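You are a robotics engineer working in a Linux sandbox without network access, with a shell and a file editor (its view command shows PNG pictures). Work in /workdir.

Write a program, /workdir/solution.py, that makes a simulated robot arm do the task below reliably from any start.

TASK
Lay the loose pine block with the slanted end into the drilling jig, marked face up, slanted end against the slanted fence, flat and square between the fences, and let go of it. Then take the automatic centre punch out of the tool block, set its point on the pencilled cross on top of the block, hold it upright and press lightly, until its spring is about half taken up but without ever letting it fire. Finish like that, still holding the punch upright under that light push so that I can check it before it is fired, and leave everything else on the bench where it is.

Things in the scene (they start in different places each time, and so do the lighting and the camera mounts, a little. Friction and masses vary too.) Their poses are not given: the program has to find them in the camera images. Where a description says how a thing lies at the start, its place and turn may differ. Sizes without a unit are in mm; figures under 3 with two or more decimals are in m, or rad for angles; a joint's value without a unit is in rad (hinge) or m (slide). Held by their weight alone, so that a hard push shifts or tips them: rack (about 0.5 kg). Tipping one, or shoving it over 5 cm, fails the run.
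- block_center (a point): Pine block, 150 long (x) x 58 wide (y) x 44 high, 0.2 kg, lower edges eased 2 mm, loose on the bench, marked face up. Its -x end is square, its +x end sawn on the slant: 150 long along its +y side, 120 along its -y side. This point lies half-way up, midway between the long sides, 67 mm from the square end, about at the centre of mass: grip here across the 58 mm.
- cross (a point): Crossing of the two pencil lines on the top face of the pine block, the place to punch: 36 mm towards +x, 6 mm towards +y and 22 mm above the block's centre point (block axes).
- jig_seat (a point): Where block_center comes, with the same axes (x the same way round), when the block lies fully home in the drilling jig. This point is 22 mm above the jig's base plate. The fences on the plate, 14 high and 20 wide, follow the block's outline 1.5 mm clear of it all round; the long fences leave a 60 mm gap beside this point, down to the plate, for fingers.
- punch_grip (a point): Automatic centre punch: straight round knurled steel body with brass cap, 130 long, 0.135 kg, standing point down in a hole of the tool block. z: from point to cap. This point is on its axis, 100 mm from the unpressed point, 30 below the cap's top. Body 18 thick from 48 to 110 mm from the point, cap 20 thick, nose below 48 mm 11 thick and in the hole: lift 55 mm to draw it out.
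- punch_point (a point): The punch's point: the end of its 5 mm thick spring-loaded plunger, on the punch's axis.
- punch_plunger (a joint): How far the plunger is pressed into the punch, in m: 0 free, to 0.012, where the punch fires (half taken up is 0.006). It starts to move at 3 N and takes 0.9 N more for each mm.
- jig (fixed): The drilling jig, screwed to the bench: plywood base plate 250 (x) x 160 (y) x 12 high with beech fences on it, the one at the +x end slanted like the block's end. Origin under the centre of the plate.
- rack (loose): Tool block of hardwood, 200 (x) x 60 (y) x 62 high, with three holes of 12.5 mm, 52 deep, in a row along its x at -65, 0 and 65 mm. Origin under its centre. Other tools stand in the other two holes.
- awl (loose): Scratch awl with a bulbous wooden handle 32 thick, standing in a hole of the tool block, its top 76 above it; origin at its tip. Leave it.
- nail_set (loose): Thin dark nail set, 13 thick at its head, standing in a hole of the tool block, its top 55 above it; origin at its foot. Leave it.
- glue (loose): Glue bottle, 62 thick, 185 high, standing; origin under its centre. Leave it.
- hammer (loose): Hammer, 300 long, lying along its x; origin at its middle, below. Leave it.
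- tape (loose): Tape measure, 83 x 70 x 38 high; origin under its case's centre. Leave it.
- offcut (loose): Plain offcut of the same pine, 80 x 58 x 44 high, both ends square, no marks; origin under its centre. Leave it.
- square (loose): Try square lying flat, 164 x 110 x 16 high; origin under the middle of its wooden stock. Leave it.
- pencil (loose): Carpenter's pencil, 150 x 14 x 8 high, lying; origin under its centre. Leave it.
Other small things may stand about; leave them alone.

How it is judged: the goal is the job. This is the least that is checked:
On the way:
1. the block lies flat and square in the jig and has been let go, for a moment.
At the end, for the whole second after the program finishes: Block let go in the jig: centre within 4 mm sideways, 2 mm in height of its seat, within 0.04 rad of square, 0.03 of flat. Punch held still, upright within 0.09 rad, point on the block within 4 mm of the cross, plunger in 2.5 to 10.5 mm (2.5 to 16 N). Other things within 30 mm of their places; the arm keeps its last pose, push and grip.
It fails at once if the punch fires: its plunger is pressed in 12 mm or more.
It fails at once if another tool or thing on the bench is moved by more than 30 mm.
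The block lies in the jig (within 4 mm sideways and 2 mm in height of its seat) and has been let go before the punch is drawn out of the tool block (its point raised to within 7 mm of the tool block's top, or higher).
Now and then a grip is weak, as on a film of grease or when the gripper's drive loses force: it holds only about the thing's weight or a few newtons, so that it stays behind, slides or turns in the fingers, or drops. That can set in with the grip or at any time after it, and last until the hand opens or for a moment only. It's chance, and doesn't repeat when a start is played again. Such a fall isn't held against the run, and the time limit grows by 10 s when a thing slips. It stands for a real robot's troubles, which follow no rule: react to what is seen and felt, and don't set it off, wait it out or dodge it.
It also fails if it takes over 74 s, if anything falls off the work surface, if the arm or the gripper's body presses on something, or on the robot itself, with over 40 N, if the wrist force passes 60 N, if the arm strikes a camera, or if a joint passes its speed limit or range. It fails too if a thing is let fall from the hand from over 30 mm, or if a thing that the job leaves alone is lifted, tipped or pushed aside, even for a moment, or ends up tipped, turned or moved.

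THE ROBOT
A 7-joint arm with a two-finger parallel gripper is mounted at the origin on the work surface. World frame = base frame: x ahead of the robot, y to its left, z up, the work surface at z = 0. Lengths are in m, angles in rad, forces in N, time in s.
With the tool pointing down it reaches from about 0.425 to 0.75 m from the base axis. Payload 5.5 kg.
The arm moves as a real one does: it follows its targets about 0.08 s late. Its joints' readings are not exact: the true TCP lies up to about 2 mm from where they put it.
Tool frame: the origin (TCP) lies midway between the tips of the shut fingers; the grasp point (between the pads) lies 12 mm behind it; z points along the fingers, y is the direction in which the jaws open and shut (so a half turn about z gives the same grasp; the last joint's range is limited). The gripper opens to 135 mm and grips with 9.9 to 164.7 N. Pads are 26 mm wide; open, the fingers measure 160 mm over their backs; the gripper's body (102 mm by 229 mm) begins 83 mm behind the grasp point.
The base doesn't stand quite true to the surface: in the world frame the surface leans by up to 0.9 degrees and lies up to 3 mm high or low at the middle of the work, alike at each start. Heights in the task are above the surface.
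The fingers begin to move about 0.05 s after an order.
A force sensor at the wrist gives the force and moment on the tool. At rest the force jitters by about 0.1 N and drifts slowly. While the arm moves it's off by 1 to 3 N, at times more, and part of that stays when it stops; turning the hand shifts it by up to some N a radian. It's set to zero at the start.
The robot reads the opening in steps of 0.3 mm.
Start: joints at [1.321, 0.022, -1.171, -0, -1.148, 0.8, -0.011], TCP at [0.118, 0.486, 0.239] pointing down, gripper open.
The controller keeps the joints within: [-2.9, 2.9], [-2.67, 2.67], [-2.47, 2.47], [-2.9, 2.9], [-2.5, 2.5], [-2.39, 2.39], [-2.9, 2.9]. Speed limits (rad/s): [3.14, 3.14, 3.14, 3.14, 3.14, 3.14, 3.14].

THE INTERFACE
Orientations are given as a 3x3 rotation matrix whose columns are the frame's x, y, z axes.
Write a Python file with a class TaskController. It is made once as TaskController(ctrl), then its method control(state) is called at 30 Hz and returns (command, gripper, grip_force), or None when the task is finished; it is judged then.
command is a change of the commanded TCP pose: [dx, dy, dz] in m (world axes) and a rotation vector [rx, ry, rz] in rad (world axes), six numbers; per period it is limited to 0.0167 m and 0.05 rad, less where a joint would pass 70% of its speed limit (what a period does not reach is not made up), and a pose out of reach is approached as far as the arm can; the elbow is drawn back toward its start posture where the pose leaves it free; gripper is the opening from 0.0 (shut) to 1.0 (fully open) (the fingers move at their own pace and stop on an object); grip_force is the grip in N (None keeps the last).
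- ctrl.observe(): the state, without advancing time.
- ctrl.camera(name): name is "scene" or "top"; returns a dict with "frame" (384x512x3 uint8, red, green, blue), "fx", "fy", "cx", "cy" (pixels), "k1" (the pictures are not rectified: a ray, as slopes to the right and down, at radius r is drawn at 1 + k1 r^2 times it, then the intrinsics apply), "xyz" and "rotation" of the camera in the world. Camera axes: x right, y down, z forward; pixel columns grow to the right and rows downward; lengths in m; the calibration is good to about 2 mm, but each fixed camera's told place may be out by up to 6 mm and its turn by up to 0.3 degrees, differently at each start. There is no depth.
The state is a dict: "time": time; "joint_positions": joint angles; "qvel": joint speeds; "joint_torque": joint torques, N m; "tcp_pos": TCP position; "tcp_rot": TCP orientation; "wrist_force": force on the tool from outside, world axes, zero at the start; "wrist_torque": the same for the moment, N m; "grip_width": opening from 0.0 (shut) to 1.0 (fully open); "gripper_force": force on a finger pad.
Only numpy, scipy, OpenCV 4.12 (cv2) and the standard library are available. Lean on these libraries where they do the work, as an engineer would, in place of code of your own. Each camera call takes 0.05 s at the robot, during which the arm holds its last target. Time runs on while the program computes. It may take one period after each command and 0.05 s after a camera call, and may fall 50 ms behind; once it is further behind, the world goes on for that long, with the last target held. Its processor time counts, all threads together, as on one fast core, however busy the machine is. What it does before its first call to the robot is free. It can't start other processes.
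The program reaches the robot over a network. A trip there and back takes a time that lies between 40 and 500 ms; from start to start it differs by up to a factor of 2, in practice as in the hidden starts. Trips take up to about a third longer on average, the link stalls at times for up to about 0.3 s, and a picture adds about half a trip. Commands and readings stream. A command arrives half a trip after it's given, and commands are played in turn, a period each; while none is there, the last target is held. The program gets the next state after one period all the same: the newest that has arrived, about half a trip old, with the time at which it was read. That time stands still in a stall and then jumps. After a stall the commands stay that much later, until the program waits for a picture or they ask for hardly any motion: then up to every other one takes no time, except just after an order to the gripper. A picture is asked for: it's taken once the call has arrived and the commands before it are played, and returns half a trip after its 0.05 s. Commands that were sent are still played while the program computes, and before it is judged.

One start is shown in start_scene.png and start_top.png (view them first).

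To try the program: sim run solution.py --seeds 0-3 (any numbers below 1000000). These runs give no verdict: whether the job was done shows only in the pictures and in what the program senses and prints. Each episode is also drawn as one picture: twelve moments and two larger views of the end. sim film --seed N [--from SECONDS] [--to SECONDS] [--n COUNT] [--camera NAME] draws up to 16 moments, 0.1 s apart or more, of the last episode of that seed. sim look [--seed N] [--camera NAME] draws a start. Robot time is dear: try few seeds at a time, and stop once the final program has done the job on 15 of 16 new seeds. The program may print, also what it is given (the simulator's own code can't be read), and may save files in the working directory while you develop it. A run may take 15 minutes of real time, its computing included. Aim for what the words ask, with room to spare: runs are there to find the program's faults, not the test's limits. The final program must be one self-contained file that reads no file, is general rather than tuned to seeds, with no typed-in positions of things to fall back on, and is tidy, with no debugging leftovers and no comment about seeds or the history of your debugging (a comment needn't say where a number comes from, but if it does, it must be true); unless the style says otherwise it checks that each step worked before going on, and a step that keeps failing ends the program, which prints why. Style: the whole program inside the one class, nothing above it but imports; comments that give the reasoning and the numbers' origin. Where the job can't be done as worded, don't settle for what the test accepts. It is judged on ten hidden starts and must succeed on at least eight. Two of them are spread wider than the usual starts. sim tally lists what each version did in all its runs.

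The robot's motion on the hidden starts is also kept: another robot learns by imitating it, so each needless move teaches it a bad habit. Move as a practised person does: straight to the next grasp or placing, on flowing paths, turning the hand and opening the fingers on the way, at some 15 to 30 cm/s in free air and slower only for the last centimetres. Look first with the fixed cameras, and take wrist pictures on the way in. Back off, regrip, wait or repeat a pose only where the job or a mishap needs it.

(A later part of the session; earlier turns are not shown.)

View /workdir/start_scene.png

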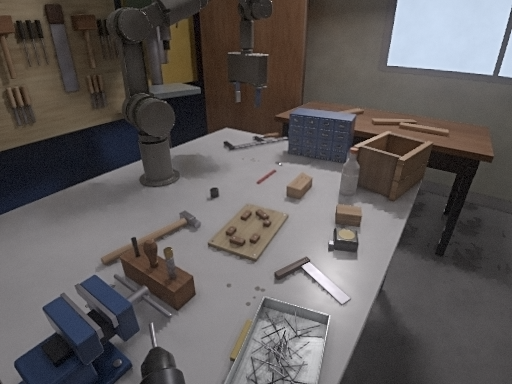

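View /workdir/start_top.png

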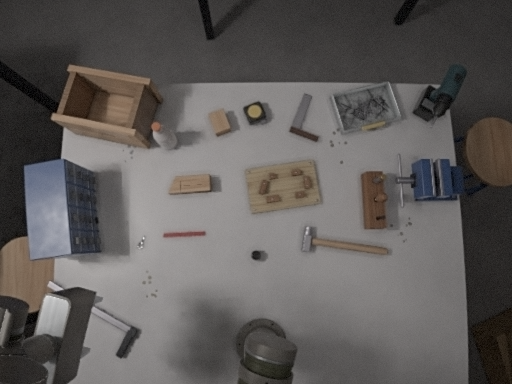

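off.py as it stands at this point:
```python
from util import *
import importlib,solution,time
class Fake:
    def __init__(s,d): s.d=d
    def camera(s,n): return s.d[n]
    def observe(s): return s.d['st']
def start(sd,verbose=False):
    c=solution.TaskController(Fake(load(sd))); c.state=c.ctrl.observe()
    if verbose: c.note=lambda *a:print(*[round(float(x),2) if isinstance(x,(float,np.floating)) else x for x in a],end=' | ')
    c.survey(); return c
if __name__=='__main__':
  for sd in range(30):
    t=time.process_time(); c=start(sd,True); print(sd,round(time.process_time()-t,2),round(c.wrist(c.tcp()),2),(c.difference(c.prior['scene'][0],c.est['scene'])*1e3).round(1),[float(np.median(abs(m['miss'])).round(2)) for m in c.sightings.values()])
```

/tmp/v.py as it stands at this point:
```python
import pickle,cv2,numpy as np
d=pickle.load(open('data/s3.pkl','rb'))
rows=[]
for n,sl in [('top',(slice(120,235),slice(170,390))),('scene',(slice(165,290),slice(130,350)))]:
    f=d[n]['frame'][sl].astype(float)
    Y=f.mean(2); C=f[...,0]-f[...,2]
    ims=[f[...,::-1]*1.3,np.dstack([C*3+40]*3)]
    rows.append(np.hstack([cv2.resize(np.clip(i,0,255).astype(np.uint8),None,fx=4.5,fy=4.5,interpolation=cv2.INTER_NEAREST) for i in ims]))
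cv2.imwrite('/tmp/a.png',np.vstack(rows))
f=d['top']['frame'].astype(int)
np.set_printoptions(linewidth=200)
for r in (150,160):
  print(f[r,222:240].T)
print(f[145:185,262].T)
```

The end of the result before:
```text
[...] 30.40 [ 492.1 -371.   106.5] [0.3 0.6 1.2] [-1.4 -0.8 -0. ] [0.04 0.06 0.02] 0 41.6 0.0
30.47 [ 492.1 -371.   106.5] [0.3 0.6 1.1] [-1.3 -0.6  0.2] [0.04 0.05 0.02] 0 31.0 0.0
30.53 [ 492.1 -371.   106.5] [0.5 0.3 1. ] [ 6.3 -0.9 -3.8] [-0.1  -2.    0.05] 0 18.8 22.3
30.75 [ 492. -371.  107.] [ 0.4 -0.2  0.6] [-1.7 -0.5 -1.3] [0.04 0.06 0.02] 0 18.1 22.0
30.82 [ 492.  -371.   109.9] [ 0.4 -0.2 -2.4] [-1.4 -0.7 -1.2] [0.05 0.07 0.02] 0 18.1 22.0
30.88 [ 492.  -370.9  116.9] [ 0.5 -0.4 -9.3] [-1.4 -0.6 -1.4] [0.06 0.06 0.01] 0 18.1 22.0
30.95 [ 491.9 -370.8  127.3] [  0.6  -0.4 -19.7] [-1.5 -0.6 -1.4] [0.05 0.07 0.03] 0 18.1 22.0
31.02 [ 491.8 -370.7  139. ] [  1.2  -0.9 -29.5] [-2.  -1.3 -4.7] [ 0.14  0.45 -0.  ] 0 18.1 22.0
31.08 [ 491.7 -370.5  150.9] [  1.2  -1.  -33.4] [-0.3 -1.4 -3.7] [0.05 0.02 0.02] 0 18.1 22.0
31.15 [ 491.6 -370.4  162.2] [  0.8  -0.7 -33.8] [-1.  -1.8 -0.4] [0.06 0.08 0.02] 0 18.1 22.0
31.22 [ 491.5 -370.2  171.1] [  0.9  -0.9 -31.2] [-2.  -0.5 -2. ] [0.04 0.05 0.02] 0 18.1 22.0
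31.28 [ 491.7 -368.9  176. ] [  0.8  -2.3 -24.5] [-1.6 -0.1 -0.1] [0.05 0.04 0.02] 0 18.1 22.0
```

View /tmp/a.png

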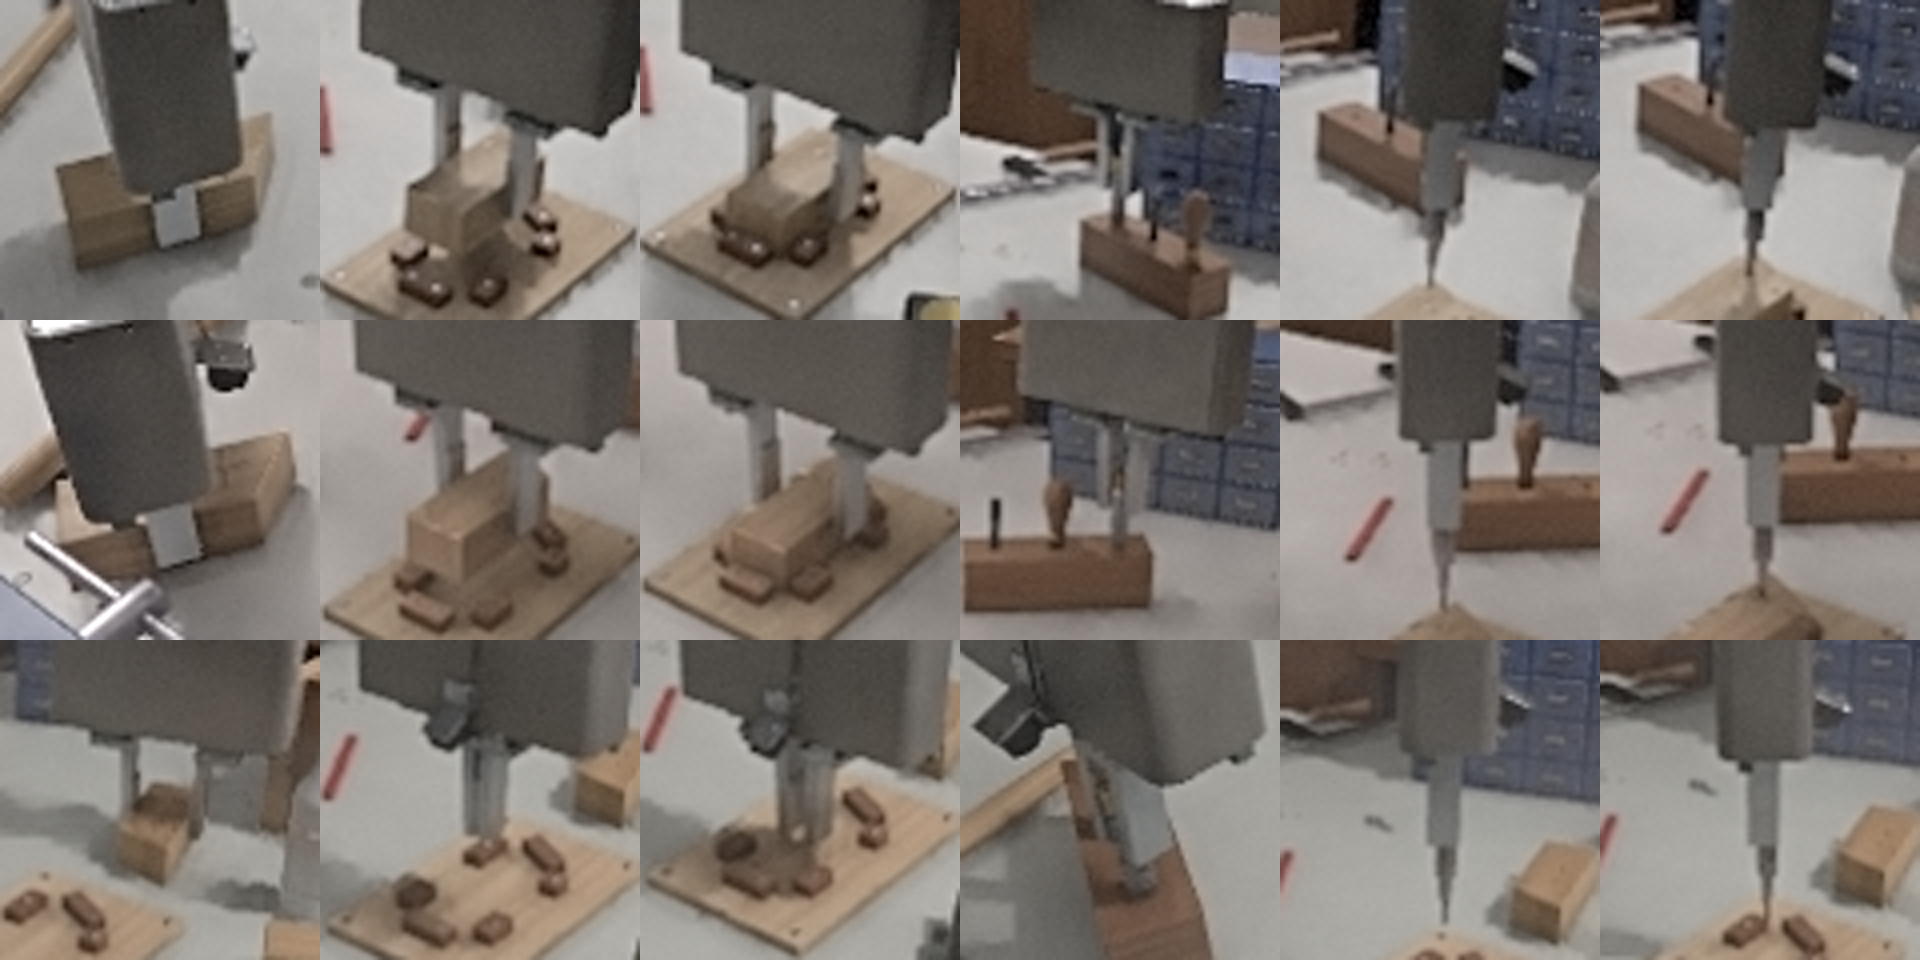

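```bash
cd /workdir; cat > t8.py <<'E'
from off import *
ims=[]
for sd in range(30):
    c=start(sd); d=load(sd); V=[c.picture('top'),c.picture('scene')]
    t=time.process_time()
    cell=.004; grid=np.mgrid[0:1:cell,-.8:.8:cell].transpose(1,2,0); H=np.zeros(grid.shape[:2],np.float32)
    def px(v,xy,z): return c.project(v['camera'],c.apply(c.est['bench'],np.c_[xy,np.full(len(xy),z)])).round().astype(int).clip(0,[511,383])[:,::-1]
    for sign,foot in((-1,.085),(1,.012)):
        M=[]
        for v in V:
            l,w=cv2.split(v['image']); M.append(cv2.morphologyEx(np.uint8(sign*w/(cv2.GaussianBlur(l,None,1.5)+5)>.16),cv2.MORPH_CLOSE,np.ones((9,9) if sign<0 else (3,3),np.uint8)))
        idx=np.argwhere(H>=0)
        for z in np.arange(foot,.26,.008):
            for v,m in zip(V,M): idx=idx[m[tuple(px(v,grid[tuple(idx.T)],z).T)]>0]
            if z>.09: H[tuple(idx.T)]=z+.008
    near=np.linalg.norm(grid,axis=2)<.95
    xy=grid[near]; s=np.min([((v['rgb'][...,0]-v['rgb'][...,1])/v['white'])[tuple(px(v,xy,.178).T)] for v in V],0)
    g=xy[s.argmax()]; print(sd,g,s.max().round(2),s[np.linalg.norm(xy-g,axis=1)>.05].max().round(2),round(time.process_time()-t,2))
    H[np.linalg.norm(grid-g,axis=2)<.031]=.185
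    ims.append(cv2.applyColorMap(np.uint8(H[::-1,::-1][:190]*1000-1*(H[::-1,::-1][:190]>.255)*20),cv2.COLORMAP_JET))
    if sd in(3,8): print('vise',[(round(y,3),round(float(H[120:150,int((y+.8)/cell)].max()),3)) for y in np.arange(-.49,-.58,-.008)],'\ncab',[(round(y,3),round(float(H[125,int((y+.8)/cell)].max()),3)) for y in np.arange(.52,.62,.008)])
cv2.imwrite('/tmp/a.png',np.vstack([np.hstack(ims[i*5:i*5+5]) for i in range(6)]))
E
OMP_NUM_THREADS=1 python3 t8.py | sed 's/np.float64//g'
```

View /tmp/a.png

```text
0 [0.752 0.34 ] 0.26 0.18 0.09
1 [0.776 0.268] 0.29 0.18 0.08
2 [0.724 0.332] 0.27 0.16 0.08
3 [0.712 0.276] 0.29 0.17 0.09
vise [((-0.49), 0.0), ((-0.498), 0.0), ((-0.506), 0.0), ((-0.514), 0.0), ((-0.522), 0.133), ((-0.53), 0.149), ((-0.538), 0.173), ((-0.546), 0.189), ((-0.554), 0.197), ((-0.562), 0.157), ((-0.57), 0.141), ((-0.578), 0.125)] 
cab [((0.52), 0.0), ((0.528), 0.0), ((0.536), 0.0), ((0.544), 0.0), ((0.552), 0.0), ((0.56), 0.0), ((0.568), 0.0), ((0.576), 0.253), ((0.584), 0.253), ((0.592), 0.253), ((0.6), 0.253), ((0.608), 0.245), ((0.616), 0.245)]
4 [0.748 0.268] 0.32 0.17 0.08
5 [0.72  0.288] 0.24 0.15 0.08
6 [0.764 0.32 ] 0.29 0.16 0.07
7 [0.776 0.276] 0.29 0.18 0.09
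8 [0.772 0.296] 0.29 0.14 0.08
vise [((-0.49), 0.0), ((-0.498), 0.0), ((-0.506), 0.0), ((-0.514), 0.0), ((-0.522), 0.0), ((-0.53), 0.149), ((-0.538), 0.165), ((-0.546), 0.189), ((-0.554), 0.205), ((-0.562), 0.125), ((-0.57), 0.109), ((-0.578), 0.0)] 
cab [((0.52), 0.0), ((0.528), 0.0), ((0.536), 0.0), ((0.544), 0.0), ((0.552), 0.0), ((0.56), 0.0), ((0.568), 0.0), ((0.576), 0.245), ((0.584), 0.245), ((0.592), 0.245), ((0.6), 0.245), ((0.608), 0.245), ((0.616), 0.245)]
9 [0.78 0.3 ] 0.26 0.18 0.08
10 [0.76 0.28] 0.3 0.19 0.08
11 [0.696 0.308] 0.29 0.16 0.09
12 [0.788 0.32 ] 0.31 0.16 0.08
13 [0.76  0.324] 0.24 0.15 0.08
14 [0.74  0.312] 0.31 0.16 0.07
15 [0.72  0.284] 0.32 0.14 0.07
16 [0.72  0.312] 0.33 0.14 0.08
17 [0.752 0.292] 0.26 0.14 0.08
18 [0.756 0.3  ] 0.28 0.14 0.08
19 [0.776 0.344] 0.32 0.16 0.09
20 [0.732 0.256] 0.28 0.13 0.09
21 [0.732 0.312] 0.3 0.16 0.09
22 [0.744 0.28 ] 0.26 0.15 0.08
23 [0.76  0.296] 0.37 0.15 0.1
24 [0.776 0.3  ] 0.26 0.16 0.09
25 [0.748 0.296] 0.36 0.18 0.11
26 [0.736 0.284] 0.32 0.16 0.09
27 [0.696 0.34 ] 0.32 0.16 0.09
28 [0.872 0.188] 0.37 0.14 0.1
29 [0.768 0.292] 0.31 0.16 0.08
```

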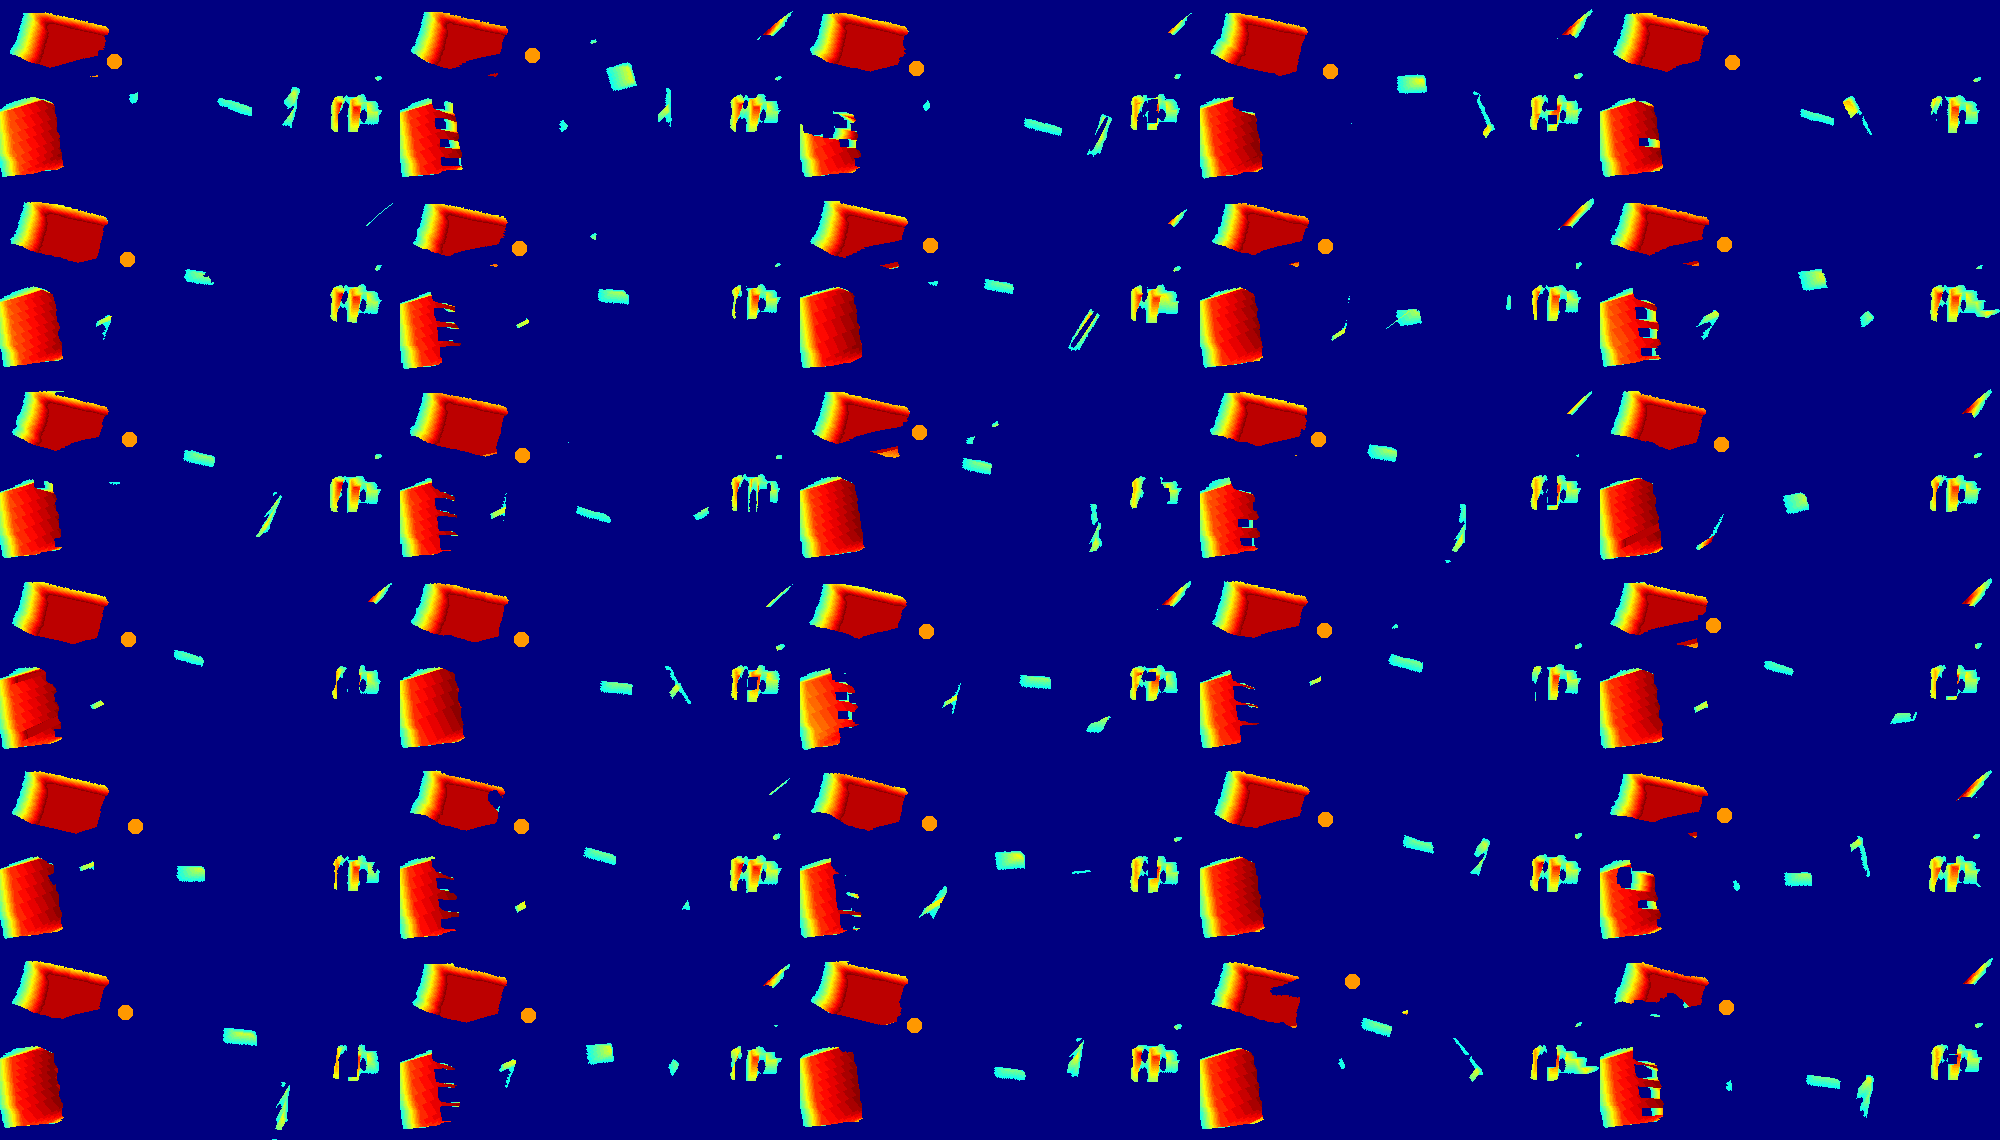

